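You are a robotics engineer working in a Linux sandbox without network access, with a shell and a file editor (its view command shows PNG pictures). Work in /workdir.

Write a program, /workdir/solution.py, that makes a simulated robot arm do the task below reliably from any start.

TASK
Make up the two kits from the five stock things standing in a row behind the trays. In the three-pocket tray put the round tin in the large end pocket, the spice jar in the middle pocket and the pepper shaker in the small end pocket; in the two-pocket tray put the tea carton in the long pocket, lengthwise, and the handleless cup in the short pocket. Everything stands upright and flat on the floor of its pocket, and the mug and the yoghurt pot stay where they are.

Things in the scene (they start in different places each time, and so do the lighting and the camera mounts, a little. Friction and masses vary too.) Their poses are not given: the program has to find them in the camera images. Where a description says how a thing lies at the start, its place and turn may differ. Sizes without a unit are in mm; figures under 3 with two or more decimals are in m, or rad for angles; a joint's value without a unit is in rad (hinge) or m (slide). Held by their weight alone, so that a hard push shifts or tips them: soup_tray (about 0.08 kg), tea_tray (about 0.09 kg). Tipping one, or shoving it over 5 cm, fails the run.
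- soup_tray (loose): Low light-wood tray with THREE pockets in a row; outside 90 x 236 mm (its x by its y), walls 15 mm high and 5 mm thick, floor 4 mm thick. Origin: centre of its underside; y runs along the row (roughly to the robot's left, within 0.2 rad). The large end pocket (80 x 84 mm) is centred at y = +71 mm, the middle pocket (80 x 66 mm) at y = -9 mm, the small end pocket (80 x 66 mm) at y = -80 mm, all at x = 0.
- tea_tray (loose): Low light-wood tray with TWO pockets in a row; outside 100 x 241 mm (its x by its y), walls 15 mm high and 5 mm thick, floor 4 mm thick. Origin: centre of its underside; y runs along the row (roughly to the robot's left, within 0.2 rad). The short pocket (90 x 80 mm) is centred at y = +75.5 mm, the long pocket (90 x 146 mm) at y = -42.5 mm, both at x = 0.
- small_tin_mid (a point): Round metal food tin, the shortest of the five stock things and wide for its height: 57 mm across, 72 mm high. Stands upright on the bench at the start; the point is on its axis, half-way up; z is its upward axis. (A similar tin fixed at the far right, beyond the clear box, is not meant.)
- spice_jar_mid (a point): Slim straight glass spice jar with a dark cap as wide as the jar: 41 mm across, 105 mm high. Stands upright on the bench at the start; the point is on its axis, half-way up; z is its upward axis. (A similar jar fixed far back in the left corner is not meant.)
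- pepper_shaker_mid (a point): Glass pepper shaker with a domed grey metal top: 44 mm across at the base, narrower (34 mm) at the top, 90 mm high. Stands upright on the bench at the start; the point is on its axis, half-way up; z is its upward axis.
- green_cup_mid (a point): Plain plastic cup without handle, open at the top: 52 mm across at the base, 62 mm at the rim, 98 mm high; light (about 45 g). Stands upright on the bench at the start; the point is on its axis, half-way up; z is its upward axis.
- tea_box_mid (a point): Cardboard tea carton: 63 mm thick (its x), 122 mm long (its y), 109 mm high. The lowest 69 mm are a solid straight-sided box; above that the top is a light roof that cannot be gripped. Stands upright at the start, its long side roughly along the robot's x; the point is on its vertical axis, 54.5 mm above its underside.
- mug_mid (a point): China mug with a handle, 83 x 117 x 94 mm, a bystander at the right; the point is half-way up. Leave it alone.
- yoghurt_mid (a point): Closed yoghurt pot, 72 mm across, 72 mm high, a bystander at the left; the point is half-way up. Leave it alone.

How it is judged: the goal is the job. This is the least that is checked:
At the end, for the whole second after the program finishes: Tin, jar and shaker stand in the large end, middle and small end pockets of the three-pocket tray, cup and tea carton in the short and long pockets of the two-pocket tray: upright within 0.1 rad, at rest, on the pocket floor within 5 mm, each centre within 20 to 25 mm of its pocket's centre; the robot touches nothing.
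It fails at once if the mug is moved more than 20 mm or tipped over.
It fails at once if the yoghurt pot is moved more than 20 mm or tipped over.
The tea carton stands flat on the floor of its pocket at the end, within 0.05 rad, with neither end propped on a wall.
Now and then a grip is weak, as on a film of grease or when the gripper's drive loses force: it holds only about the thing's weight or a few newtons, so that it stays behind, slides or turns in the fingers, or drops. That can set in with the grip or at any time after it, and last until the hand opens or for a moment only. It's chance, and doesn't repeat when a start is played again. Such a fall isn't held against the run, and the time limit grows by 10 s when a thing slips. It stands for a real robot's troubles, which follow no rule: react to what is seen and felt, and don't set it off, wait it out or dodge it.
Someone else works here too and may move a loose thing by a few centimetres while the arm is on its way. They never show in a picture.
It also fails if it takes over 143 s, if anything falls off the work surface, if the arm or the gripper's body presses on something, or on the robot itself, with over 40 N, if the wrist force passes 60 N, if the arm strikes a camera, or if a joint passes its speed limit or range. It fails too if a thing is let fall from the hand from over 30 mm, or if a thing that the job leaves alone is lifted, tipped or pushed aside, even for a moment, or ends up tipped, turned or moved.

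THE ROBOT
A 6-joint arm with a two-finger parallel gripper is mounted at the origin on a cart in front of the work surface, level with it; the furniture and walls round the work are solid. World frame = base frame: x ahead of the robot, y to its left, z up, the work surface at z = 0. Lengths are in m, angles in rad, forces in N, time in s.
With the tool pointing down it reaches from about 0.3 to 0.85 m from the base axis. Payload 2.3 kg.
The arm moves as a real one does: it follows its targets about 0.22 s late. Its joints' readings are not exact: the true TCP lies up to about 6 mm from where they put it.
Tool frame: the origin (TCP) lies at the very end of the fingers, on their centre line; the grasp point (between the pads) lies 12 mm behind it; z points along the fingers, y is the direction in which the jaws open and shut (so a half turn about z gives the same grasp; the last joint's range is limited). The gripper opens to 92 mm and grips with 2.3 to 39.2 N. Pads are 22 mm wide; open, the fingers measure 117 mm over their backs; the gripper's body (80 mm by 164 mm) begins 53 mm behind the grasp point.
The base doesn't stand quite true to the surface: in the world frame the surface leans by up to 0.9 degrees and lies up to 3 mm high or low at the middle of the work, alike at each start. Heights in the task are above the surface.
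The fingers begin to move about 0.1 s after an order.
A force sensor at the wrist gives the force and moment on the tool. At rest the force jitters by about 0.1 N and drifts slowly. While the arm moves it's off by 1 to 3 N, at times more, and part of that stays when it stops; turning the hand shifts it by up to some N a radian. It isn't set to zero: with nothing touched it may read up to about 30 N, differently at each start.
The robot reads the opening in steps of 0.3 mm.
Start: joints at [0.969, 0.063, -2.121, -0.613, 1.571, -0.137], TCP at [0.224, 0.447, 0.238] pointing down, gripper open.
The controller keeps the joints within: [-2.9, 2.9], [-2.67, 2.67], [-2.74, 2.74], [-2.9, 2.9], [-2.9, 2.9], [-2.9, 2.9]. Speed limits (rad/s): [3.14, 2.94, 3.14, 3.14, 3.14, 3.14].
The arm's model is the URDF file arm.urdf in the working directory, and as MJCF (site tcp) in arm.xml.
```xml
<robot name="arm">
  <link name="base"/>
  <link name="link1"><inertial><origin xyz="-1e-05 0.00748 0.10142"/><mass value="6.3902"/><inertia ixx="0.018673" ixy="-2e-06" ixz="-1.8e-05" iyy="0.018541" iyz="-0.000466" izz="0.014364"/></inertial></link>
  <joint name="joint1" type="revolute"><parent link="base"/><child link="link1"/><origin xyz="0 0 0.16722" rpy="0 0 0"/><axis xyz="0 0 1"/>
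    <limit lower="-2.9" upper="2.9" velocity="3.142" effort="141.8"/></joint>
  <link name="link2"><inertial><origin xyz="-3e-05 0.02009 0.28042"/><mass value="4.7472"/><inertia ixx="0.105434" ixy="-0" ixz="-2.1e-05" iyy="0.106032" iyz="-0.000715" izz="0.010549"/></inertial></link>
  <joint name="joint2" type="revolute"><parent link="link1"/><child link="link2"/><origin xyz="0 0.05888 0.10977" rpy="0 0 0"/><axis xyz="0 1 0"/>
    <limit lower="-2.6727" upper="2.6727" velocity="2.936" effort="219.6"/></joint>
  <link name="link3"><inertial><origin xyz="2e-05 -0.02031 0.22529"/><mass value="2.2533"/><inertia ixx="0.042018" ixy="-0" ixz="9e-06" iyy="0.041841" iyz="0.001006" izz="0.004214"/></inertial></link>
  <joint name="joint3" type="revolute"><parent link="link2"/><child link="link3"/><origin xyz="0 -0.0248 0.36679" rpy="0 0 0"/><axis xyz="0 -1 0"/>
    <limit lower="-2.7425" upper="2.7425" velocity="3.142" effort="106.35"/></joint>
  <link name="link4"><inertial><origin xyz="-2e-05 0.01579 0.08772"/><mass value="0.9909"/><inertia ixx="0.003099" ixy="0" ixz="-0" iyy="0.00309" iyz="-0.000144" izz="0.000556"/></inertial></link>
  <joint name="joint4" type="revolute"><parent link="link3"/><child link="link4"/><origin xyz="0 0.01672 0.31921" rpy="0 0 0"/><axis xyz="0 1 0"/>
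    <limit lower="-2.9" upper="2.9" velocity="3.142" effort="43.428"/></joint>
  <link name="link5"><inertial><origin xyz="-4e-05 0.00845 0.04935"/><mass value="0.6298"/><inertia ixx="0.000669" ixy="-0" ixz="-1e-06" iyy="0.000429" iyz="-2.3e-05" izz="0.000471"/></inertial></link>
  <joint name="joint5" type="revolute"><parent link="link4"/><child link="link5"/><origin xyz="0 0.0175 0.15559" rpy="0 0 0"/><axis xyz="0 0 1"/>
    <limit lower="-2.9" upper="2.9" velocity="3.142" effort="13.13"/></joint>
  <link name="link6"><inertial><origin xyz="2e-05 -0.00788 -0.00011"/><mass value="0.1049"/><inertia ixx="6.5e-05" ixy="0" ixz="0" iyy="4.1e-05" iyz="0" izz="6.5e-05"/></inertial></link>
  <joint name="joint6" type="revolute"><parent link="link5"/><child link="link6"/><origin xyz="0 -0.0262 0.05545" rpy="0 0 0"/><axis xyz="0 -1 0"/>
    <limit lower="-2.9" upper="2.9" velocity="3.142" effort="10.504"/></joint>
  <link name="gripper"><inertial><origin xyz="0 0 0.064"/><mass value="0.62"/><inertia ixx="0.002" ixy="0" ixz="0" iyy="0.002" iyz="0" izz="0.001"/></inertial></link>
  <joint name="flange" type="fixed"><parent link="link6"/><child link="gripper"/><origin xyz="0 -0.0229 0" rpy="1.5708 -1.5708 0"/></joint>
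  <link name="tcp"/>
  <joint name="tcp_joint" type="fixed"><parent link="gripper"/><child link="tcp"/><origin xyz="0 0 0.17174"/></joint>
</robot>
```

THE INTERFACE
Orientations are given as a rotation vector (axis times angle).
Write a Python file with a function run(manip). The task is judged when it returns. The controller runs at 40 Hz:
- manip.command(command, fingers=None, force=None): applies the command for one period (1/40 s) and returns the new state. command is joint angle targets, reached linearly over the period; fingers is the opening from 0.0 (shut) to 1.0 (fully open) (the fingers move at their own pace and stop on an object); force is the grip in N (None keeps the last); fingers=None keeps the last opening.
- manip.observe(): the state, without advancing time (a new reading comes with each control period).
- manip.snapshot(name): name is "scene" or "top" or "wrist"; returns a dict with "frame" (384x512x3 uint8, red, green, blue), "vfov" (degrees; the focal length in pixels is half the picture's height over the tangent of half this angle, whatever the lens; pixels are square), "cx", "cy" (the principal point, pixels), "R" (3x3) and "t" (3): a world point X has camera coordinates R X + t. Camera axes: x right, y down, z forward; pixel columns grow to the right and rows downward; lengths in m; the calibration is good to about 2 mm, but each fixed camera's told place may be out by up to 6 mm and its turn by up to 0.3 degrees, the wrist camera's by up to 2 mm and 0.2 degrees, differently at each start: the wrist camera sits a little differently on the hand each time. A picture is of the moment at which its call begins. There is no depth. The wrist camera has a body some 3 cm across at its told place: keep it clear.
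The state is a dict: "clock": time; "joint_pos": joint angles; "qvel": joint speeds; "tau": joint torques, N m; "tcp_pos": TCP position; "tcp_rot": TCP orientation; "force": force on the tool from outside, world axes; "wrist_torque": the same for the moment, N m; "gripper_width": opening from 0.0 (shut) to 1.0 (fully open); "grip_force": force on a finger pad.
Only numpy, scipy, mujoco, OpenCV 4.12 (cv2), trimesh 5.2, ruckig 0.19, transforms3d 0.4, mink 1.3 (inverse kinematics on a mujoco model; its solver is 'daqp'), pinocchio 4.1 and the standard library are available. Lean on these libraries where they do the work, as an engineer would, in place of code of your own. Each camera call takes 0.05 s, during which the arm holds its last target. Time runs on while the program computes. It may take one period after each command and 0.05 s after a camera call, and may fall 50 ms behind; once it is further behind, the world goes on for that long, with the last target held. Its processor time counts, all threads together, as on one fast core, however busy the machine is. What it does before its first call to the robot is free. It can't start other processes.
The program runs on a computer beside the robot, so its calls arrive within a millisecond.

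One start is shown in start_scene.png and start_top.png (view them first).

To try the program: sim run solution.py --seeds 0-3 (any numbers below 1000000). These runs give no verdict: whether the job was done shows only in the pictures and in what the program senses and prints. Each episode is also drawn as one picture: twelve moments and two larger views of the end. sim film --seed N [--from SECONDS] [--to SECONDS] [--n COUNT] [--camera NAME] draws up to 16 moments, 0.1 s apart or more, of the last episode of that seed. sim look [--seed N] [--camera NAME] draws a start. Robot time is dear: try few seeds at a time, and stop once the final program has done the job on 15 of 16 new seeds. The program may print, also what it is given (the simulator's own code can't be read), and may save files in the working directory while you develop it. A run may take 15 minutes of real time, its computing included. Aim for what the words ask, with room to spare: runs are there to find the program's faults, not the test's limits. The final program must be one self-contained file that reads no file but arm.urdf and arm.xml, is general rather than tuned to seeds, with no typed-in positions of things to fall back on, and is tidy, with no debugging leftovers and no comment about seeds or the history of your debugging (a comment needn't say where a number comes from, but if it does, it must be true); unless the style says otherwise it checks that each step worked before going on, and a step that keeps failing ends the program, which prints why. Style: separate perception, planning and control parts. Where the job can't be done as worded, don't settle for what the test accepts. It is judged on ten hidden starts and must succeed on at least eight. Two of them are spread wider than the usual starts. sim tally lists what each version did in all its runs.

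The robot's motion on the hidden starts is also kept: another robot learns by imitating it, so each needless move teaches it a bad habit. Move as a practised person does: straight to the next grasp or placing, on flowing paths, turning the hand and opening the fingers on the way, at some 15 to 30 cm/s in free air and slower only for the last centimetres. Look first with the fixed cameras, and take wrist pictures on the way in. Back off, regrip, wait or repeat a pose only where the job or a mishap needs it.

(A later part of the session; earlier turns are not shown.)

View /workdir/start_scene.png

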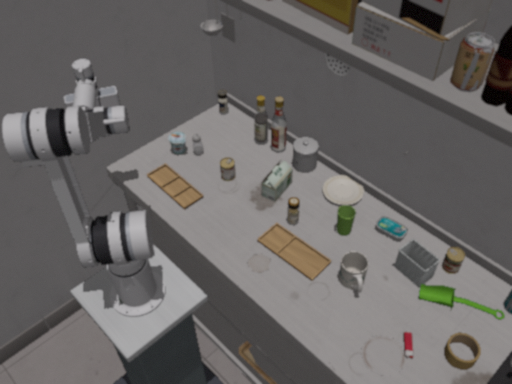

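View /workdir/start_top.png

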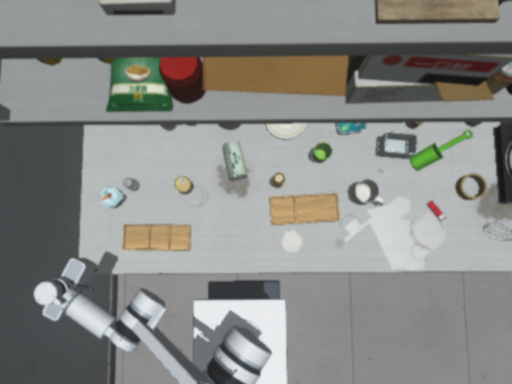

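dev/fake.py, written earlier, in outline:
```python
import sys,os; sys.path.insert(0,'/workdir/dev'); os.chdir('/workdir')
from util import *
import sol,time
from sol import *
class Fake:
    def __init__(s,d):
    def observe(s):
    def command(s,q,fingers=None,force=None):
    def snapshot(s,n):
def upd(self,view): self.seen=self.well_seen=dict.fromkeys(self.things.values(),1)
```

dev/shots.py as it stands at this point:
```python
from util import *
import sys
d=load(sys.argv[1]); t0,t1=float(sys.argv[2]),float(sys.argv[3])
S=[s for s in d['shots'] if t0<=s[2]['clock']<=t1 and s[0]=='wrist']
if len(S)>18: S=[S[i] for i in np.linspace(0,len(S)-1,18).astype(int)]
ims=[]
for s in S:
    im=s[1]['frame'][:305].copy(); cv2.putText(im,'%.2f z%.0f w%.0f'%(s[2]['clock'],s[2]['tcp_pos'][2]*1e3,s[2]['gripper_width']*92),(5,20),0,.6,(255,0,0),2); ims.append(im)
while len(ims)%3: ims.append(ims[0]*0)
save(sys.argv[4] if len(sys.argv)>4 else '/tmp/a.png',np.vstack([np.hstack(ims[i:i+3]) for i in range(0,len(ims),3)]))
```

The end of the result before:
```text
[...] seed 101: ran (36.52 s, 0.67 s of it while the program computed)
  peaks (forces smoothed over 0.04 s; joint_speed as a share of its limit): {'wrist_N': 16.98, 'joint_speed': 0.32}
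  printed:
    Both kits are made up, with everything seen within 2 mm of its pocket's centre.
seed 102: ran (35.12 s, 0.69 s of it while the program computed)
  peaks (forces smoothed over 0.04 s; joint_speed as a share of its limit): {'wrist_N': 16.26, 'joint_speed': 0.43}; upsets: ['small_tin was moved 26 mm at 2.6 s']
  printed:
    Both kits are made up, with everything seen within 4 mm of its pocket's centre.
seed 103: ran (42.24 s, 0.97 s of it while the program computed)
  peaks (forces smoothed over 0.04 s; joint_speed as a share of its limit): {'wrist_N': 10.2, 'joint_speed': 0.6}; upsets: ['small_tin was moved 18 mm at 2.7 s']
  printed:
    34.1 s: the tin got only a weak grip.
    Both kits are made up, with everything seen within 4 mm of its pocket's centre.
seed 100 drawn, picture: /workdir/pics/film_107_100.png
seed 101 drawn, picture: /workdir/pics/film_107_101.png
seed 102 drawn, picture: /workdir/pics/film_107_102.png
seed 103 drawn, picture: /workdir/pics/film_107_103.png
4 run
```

```bash
cd /workdir && cat > dev/ends.py <<'E'
import cv2,sys,numpy as np
ims=[]
for f in sys.argv[1:]:
    a=cv2.imread(f); h=a.shape[0]; w=a[675:1025,:600]; t=cv2.resize(a[800:1010,680:1100],(700,350),interpolation=cv2.INTER_CUBIC); s=cv2.resize(a[480:660,940:1150],(408,350),interpolation=cv2.INTER_CUBIC)
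    r=np.hstack([w,t,s]); cv2.putText(r,f.split('_')[-1],(610,25),0,.8,(0,0,255),2); ims.append(r)
cv2.imwrite('/tmp/a.png',np.vstack(ims))
E
python dev/ends.py pics/film_107_10[0-3].png
```

View /tmp/a.png

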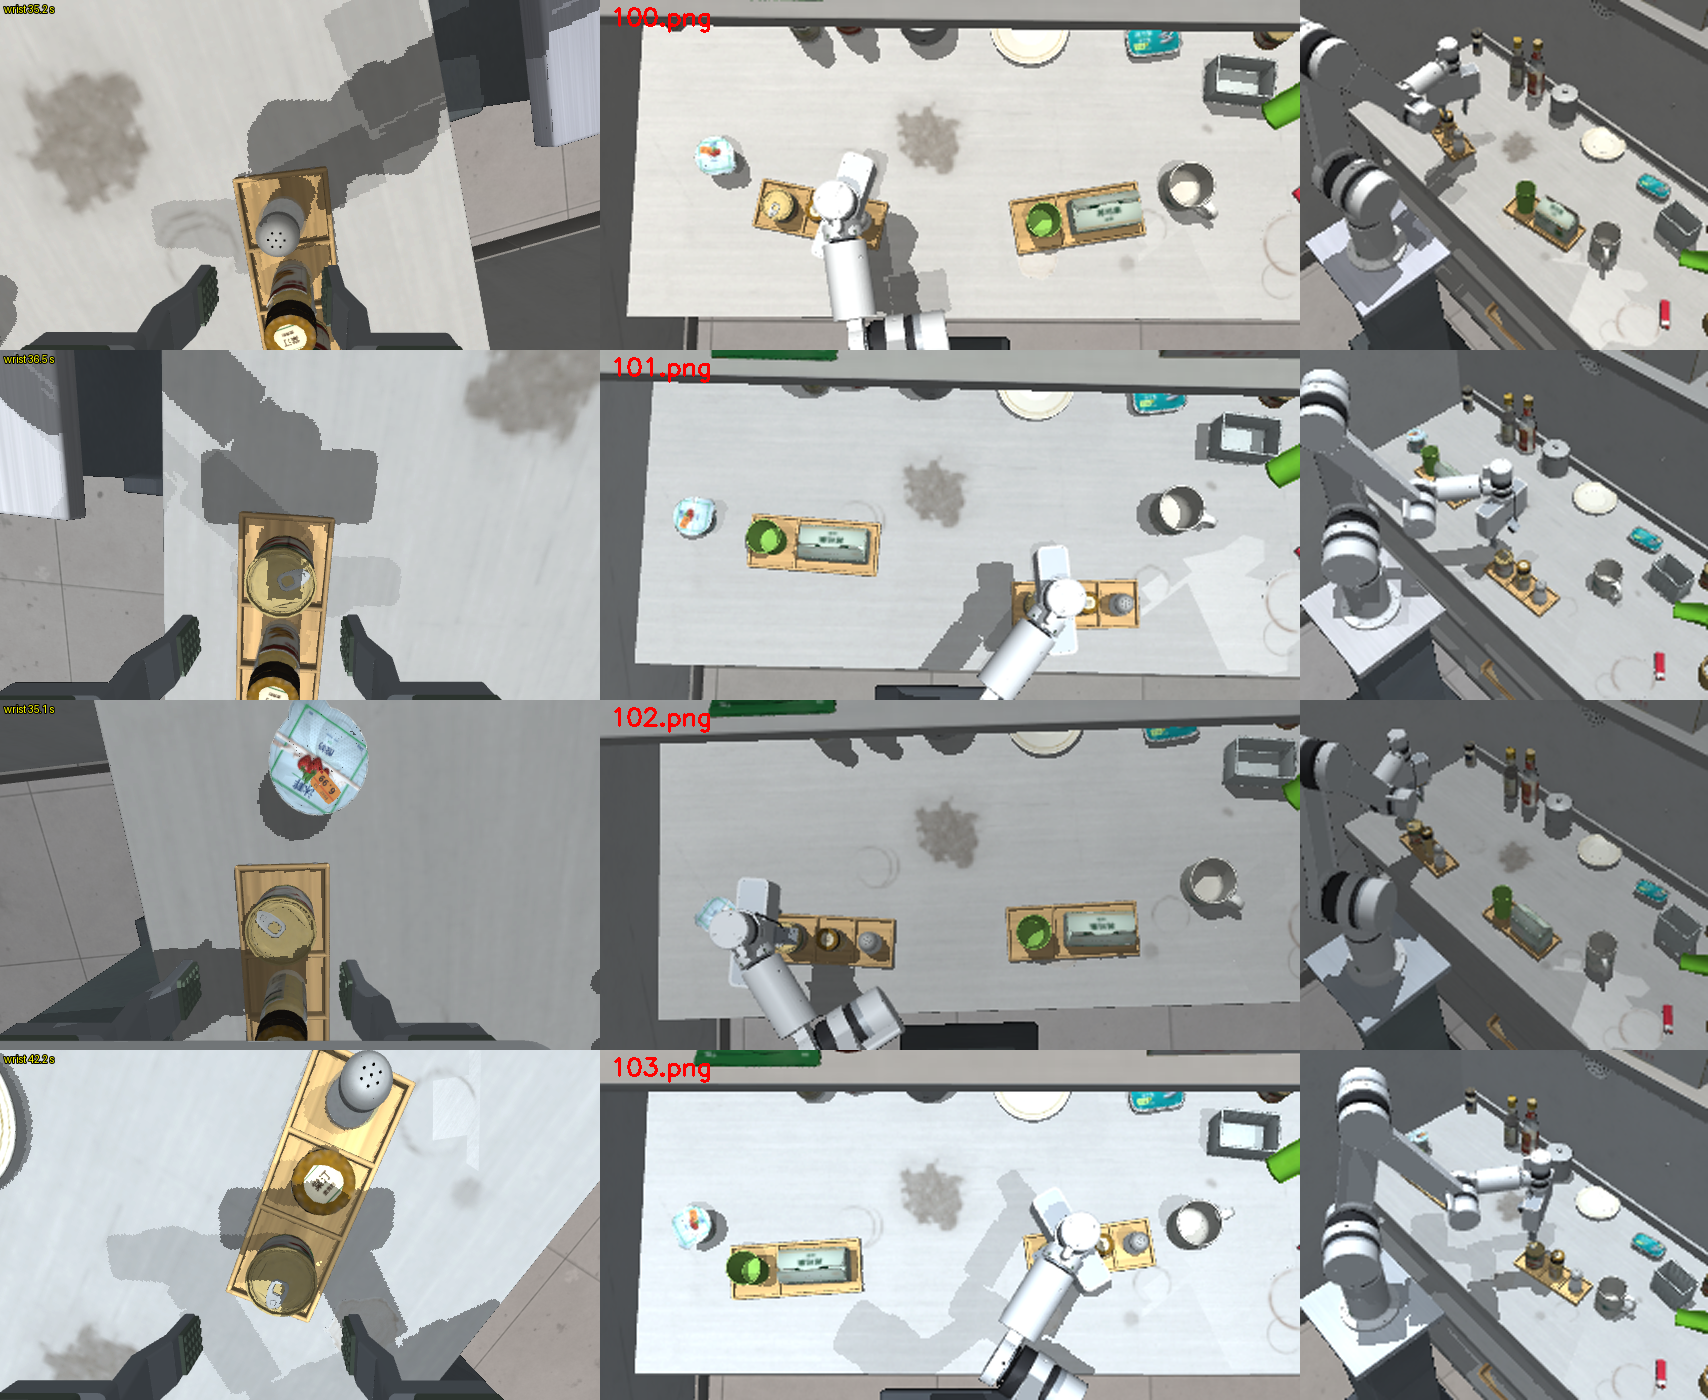

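```bash
cd /workdir && sim run solution.py --seeds 104-109 | sed 's/peaks (forces.*limit)://; /printed:/d' | tee /tmp/o; python dev/ends.py $(grep -o '/workdir/pics/film[^ ]*' /tmp/o)
```

View /tmp/a.png

```text
seed 104: ran (33.98 s, 0.6 s of it while the program computed)
   {'wrist_N': 15.64, 'joint_speed': 0.41}
    Both kits are made up, with everything seen within 2 mm of its pocket's centre.
seed 105: ran (34.49 s, 0.52 s of it while the program computed)
   {'wrist_N': 18.77, 'joint_speed': 0.57}; upsets: ['small_tin was moved 29 mm at 2.8 s']
    Both kits are made up, with everything seen within 4 mm of its pocket's centre.
seed 106: ran (34.93 s, 0.63 s of it while the program computed)
   {'wrist_N': 15.81, 'joint_speed': 0.41}
    10.1 s: the carton got only a weak grip.
    Both kits are made up, with everything seen within 2 mm of its pocket's centre.
seed 107: ran (33.23 s, 0.53 s of it while the program computed)
   {'wrist_N': 14.66, 'joint_speed': 0.35}
    Both kits are made up, with everything seen within 4 mm of its pocket's centre.
seed 108: ran (35.52 s, 0.57 s of it while the program computed)
   {'wrist_N': 14.94, 'joint_speed': 0.42}; upsets: ['small_tin was moved 27 mm at 2.6 s']
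    Both kits are made up, with everything seen within 4 mm of its pocket's centre.
seed 109: ran (36.78 s, 0.6 s of it while the program computed)
   {'wrist_N': 16.42, 'joint_speed': 0.37}
    16.5 s: the jar got only a weak grip.
    Both kits are made up, with everything seen within 6 mm of its pocket's centre.
seed 104 drawn, picture: /workdir/pics/film_113_104.png
seed 105 drawn, picture: /workdir/pics/film_113_105.png
seed 106 drawn, picture: /workdir/pics/film_113_106.png
seed 107 drawn, picture: /workdir/pics/film_113_107.png
seed 108 drawn, picture: /workdir/pics/film_113_108.png
seed 109 drawn, picture: /workdir/pics/film_113_109.png
6 run
```

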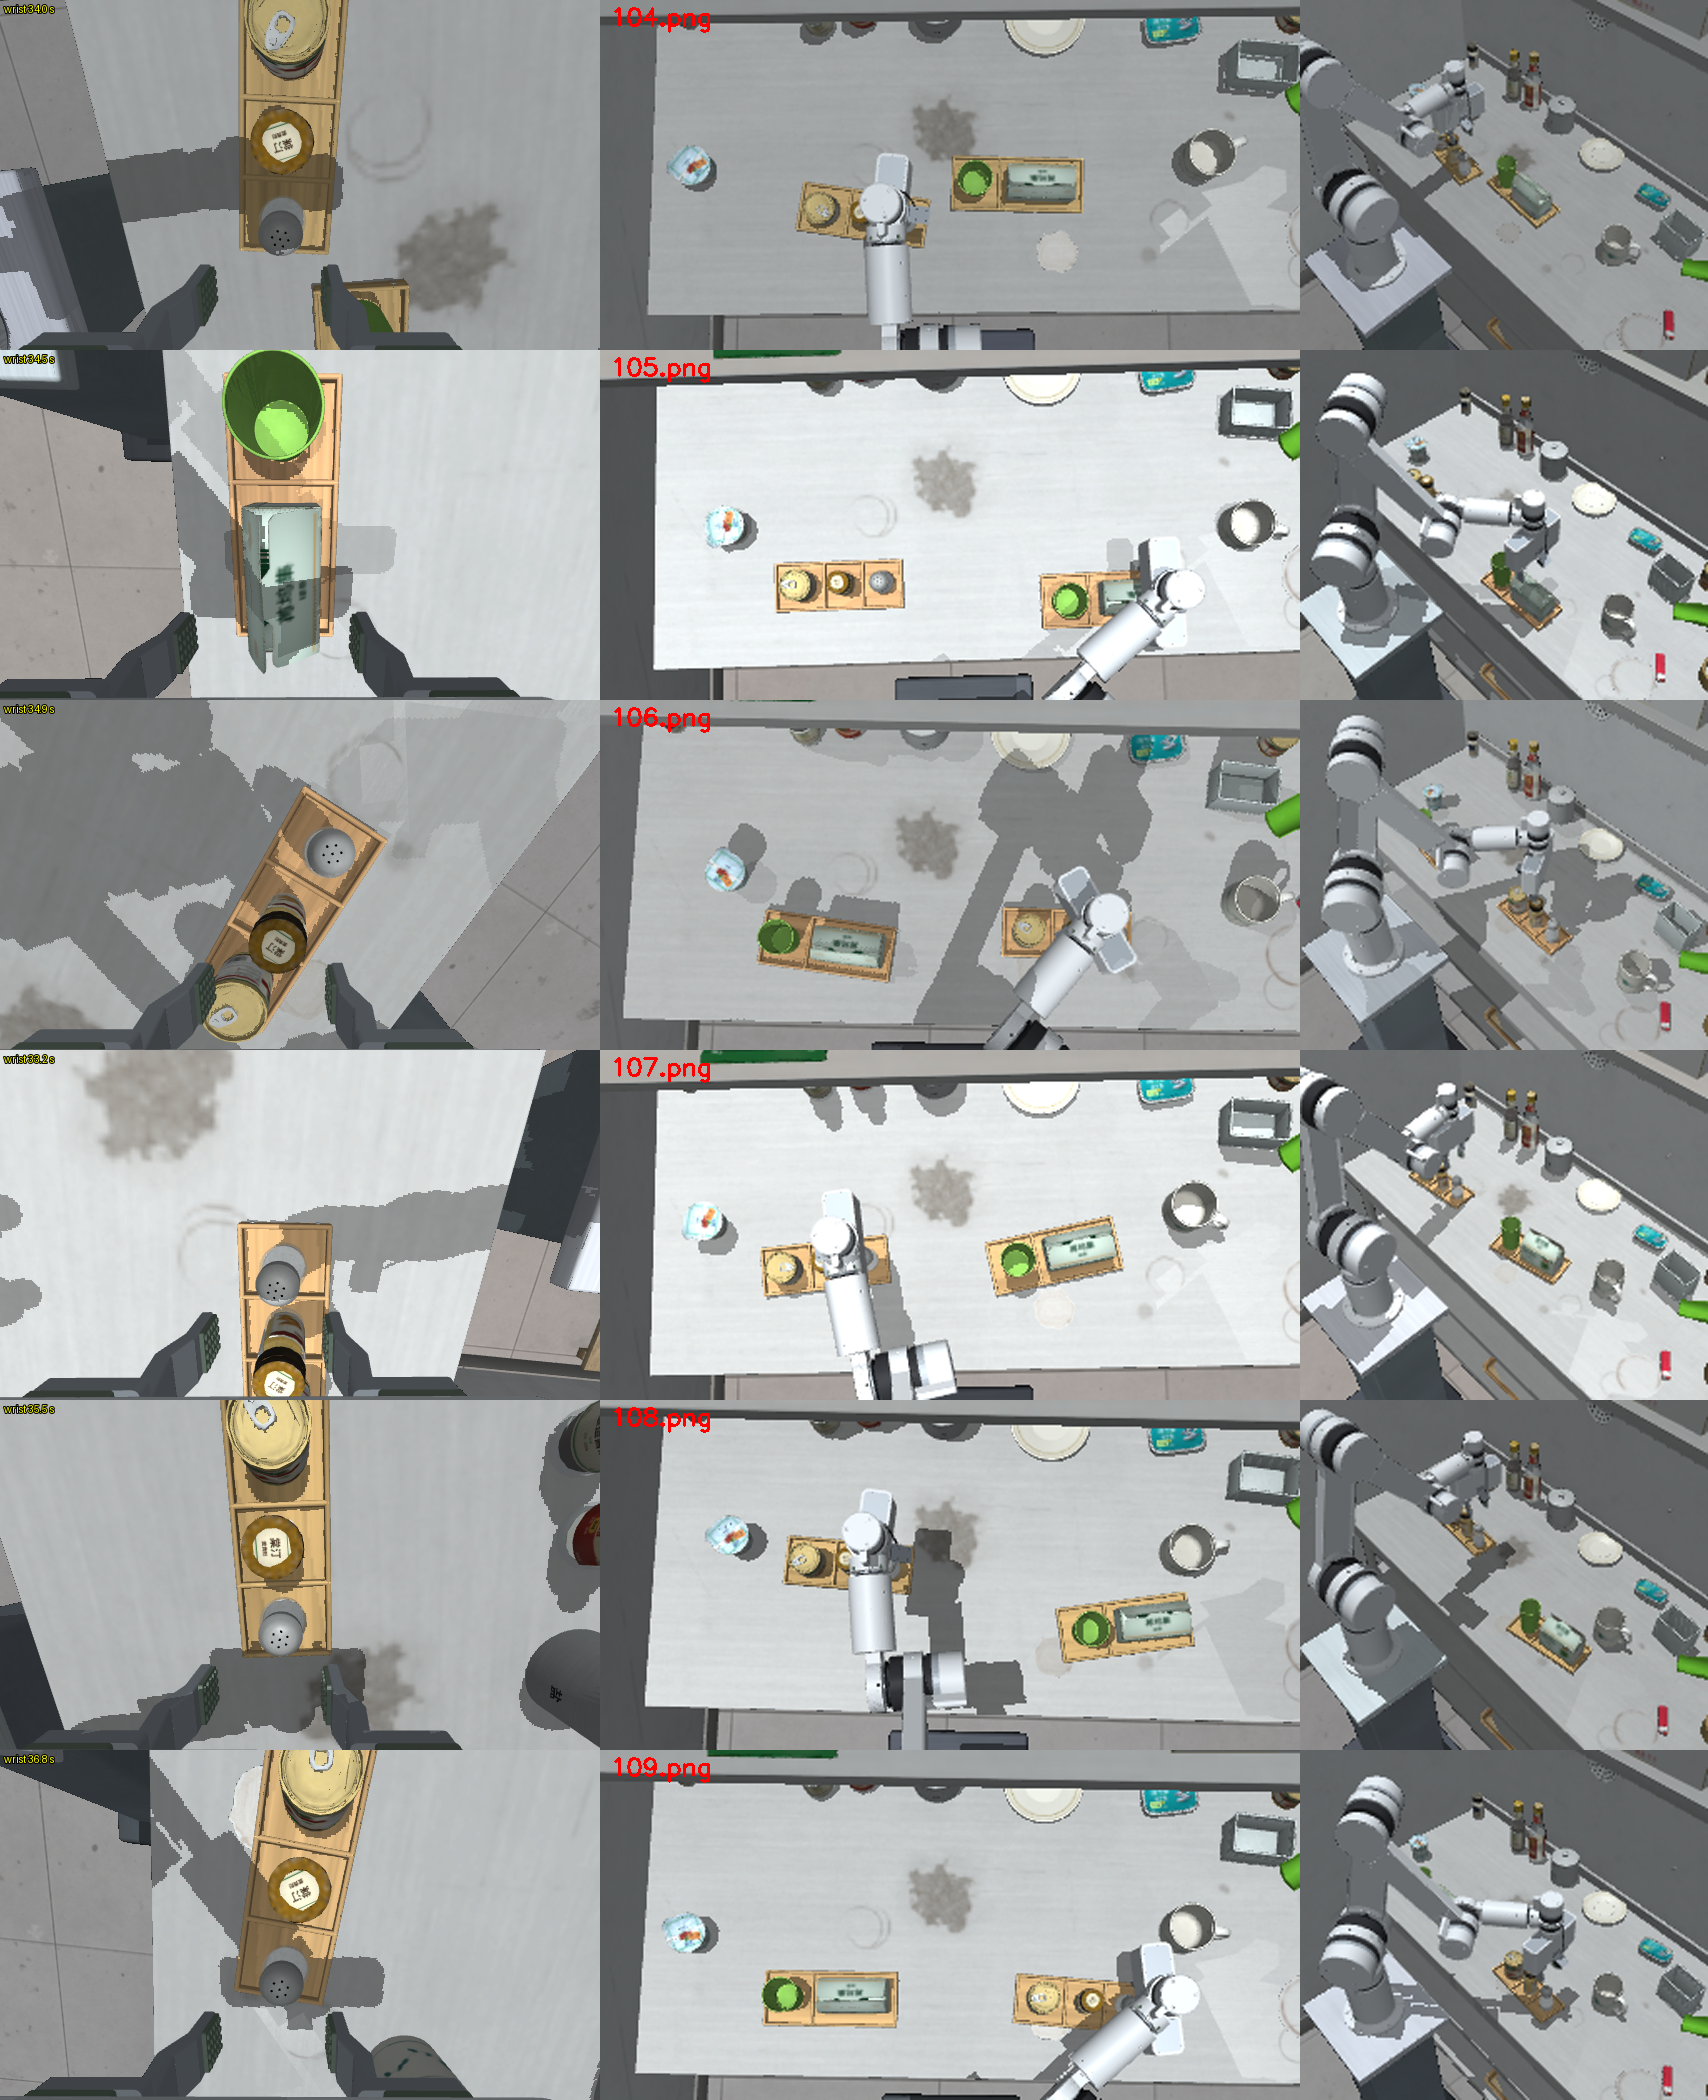

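```bash
cd /workdir && sim run solution.py --seeds 110-115 | sed 's/peaks (forces.*limit)://; /printed:/d' | tee /tmp/o; python dev/ends.py $(grep -o '/workdir/pics/film[^ ]*' /tmp/o)
```

View /tmp/a.png

```text
seed 110: ran (36.82 s, 0.82 s of it while the program computed)
   {'wrist_N': 18.19, 'joint_speed': 0.53}
    Both kits are made up, with everything seen within 4 mm of its pocket's centre.
seed 111: ran (27.76 s, 0.83 s of it while the program computed)
   {'wrist_N': 15.48, 'joint_speed': 0.5}
    Stopped: there is no safe way to take the shaker to its pocket.
seed 112: ran (35.74 s, 0.72 s of it while the program computed)
   {'wrist_N': 17.25, 'joint_speed': 0.53}
    Both kits are made up, with everything seen within 5 mm of its pocket's centre.
seed 113: ran (35.63 s, 0.53 s of it while the program computed)
   {'wrist_N': 15.96, 'joint_speed': 0.33}
    Both kits are made up, with everything seen within 3 mm of its pocket's centre.
seed 114: ran (35.83 s, 0.8 s of it while the program computed)
   {'wrist_N': 12.92, 'joint_speed': 0.45}
    9.6 s: the shaker got only a weak grip.
    Both kits are made up, with everything seen within 4 mm of its pocket's centre.
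seed 115: ran (37.2 s, 0.68 s of it while the program computed)
   {'wrist_N': 17.38, 'joint_speed': 0.35}
    10.8 s: the jar got only a weak grip.
    18.1 s: the tin got only a weak grip.
    Both kits are made up, with everything seen within 7 mm of its pocket's centre.
seed 110 drawn, picture: /workdir/pics/film_119_110.png
seed 111 drawn, picture: /workdir/pics/film_119_111.png
seed 112 drawn, picture: /workdir/pics/film_119_112.png
seed 113 drawn, picture: /workdir/pics/film_119_113.png
seed 114 drawn, picture: /workdir/pics/film_119_114.png
seed 115 drawn, picture: /workdir/pics/film_119_115.png
6 run
```

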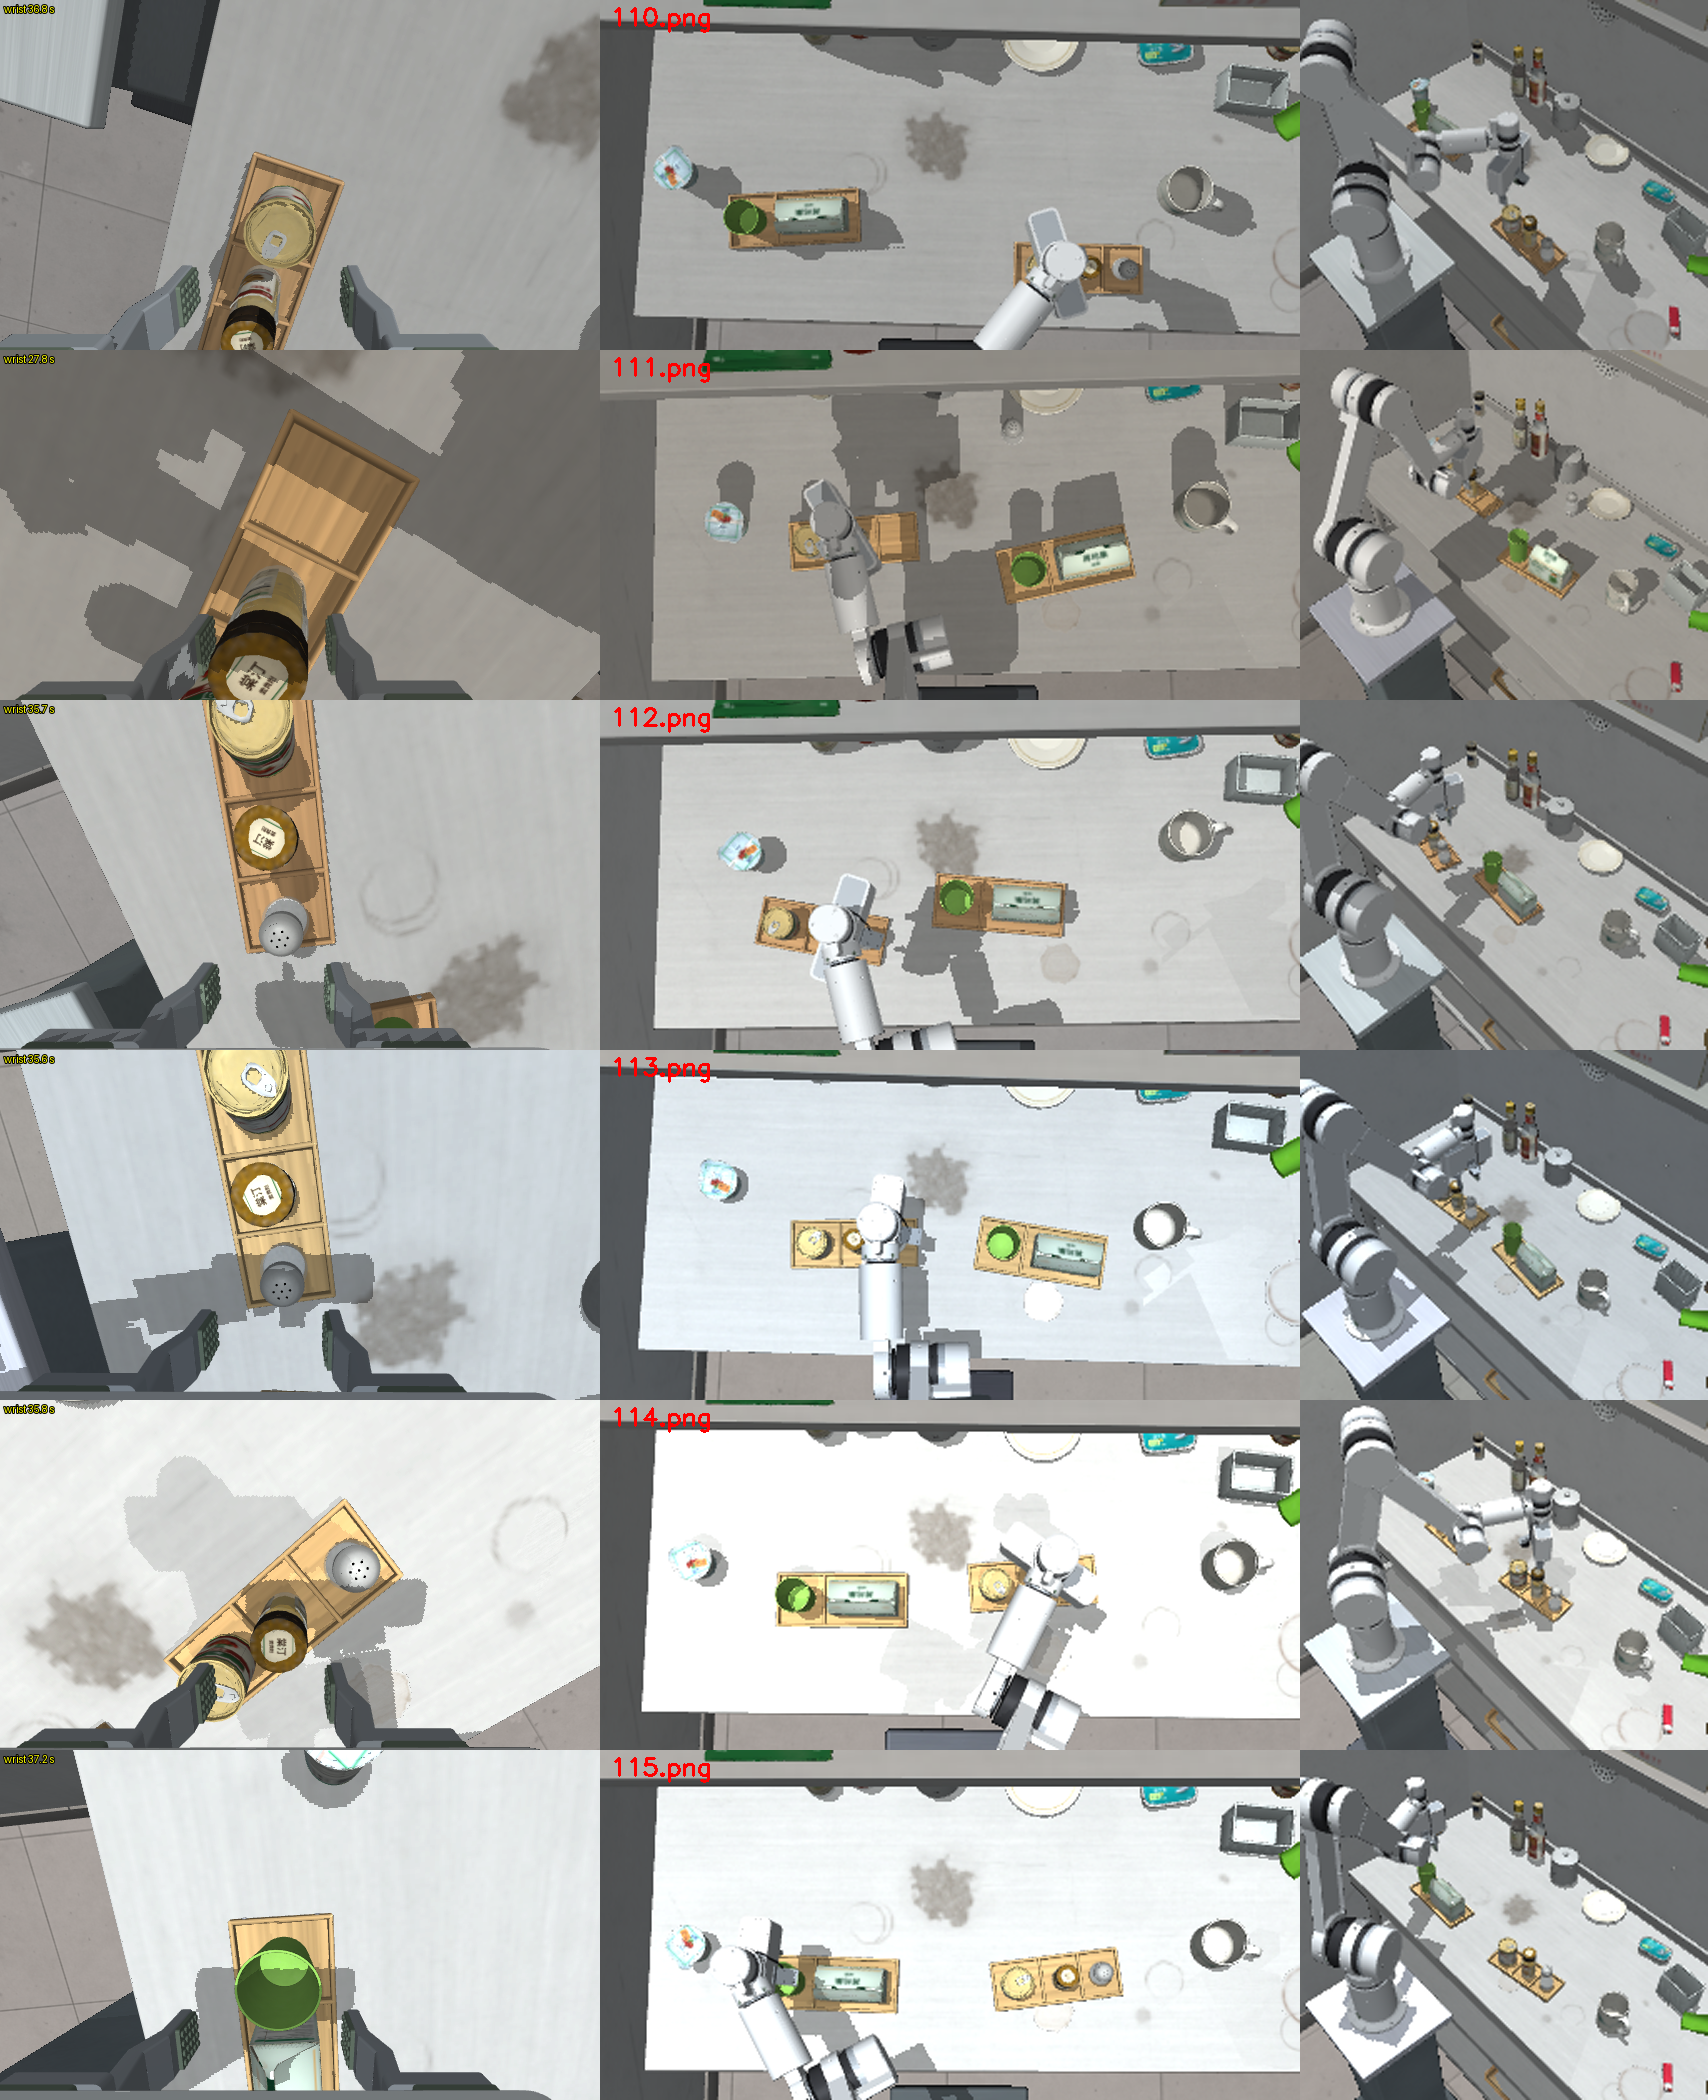

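```bash
cd /workdir && export OPENBLAS_NUM_THREADS=1; sim look --seed 111 --camera top; sim look --seed 111 --camera scene; cd dev; cat > t20.py <<'E'
from fake import *
kin=Kinematics(); f=Fake(load('s_0')); th=make_things(); survey(View(f.d['top']),View(f.d['scene']),th)
pos={'tea tray':(.45,-.19,.19),'soup tray':(.5,.17,.1),'mug':(.53,-.43,0),'yoghurt':(.52,.39,0)}
for n,(x,y,a) in pos.items(): th[n].pos=np.array([x,y,BENCH]); th[n].rot=about_z(a)
w=World(th)
for n in KIT: th[n].pos=pocket_of(w,th[n]); th[n].rot=th[KIT[n].tray].rot
start=np.array([.5,.17,.06,-1,0])
for x in (.66,.68,.70,.72,.74,.76):
    row=[]
    for y in (-.3,-.14,-.11,-.08,.03,.17,.26):
        th['shaker'].pos=np.array([x,y,BENCH]); row.append('ok  ' if choose_grasp(w,kin,th['shaker'],start) else 'NONE')
    print(x,*row)
E
python t20.py
```

View /workdir/pics/film_119_111.png

```text
picture: /workdir/pics/look_6.png
picture: /workdir/pics/look_7.png
0.66 ok   ok   ok   ok   ok   ok   ok  
0.68 ok   ok   ok   ok   ok   ok   ok  
0.7 ok   ok   ok   ok   ok   ok   ok  
0.72 ok   ok   ok   ok   ok   ok   ok  
0.74 ok   ok   ok   ok   ok   ok   ok  
0.76 ok   ok   ok   ok   NONE NONE NONE
```

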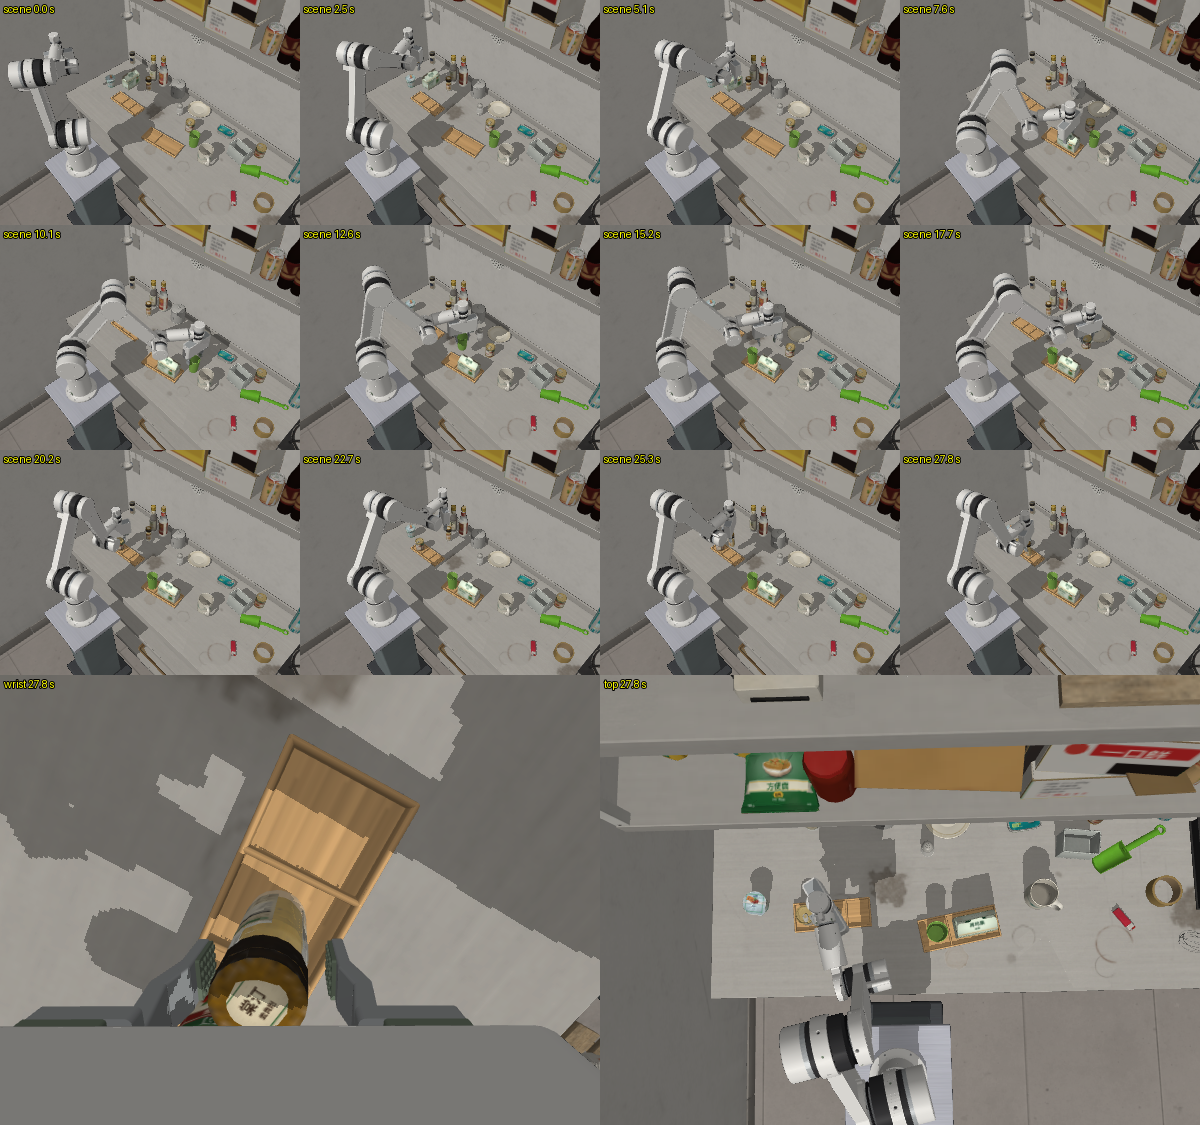

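```bash
cd /workdir && md5sum solution.py; grep -n -i "seed\|debug\|open(\|LOG(" solution.py | grep -v "cv2.log\|np.log"; sim tally | tail -40
```

```text
5b4e08ab252c9adaf39319d314131e2f  solution.py
111:        self.patch_at, face = trimesh.sample.sample_surface(mesh, 6000, seed=0)
versions 1-6: 73 runs
version 7, dev/solrec.py: 6 runs, on seeds 4-9; peak wrist force 17 N, highest fall 0 mm, largest shift of a thing to be left alone 0 mm
version 8, dev/solrec.py: 8 runs, on seeds 10-17; peak wrist force 18 N, highest fall 0 mm, largest shift of a thing to be left alone 0 mm
version 9, dev/soltop.py: 2 runs, on seeds 18-19; peak wrist force 43 N, highest fall 7 mm, largest shift of a thing to be left alone 1 mm
version 10, dev/soltop.py: 2 runs, on seeds 18-19; peak wrist force 41 N, highest fall 9 mm, largest shift of a thing to be left alone 5 mm
version 11, dev/soltop.py: 2 runs, on seeds 18-19; peak wrist force 13 N, highest fall 7 mm, largest shift of a thing to be left alone 0 mm
version 12, dev/soltop.py: 2 runs, on seeds 20-21; peak wrist force 10 N, highest fall 7 mm, largest shift of a thing to be left alone 0 mm
version 13, dev/soltilt.py: 1 runs, on seeds 22; peak wrist force 14 N, highest fall 0 mm, largest shift of a thing to be left alone 0 mm
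version 14, dev/soltop.py: 2 runs, on seeds 20-21; peak wrist force 41 N, highest fall 4 mm, largest shift of a thing to be left alone 0 mm
version 15, dev/solwrong.py: 1 runs, on seeds 56; peak wrist force 18 N, highest fall 0 mm, largest shift of a thing to be left alone 0 mm
version 16, dev/solwrong.py: 1 runs, on seeds 56; peak wrist force 19 N, highest fall 0 mm, largest shift of a thing to be left alone 0 mm
version 17, dev/solrec.py: 3 runs, on seeds 30,44,52; peak wrist force 16 N, highest fall 0 mm, largest shift of a thing to be left alone 0 mm
version 18, solution.py as it stands: 16 runs, on seeds 100-115; peak wrist force 19 N, highest fall 0 mm, largest shift of a thing to be left alone 0 mm
```

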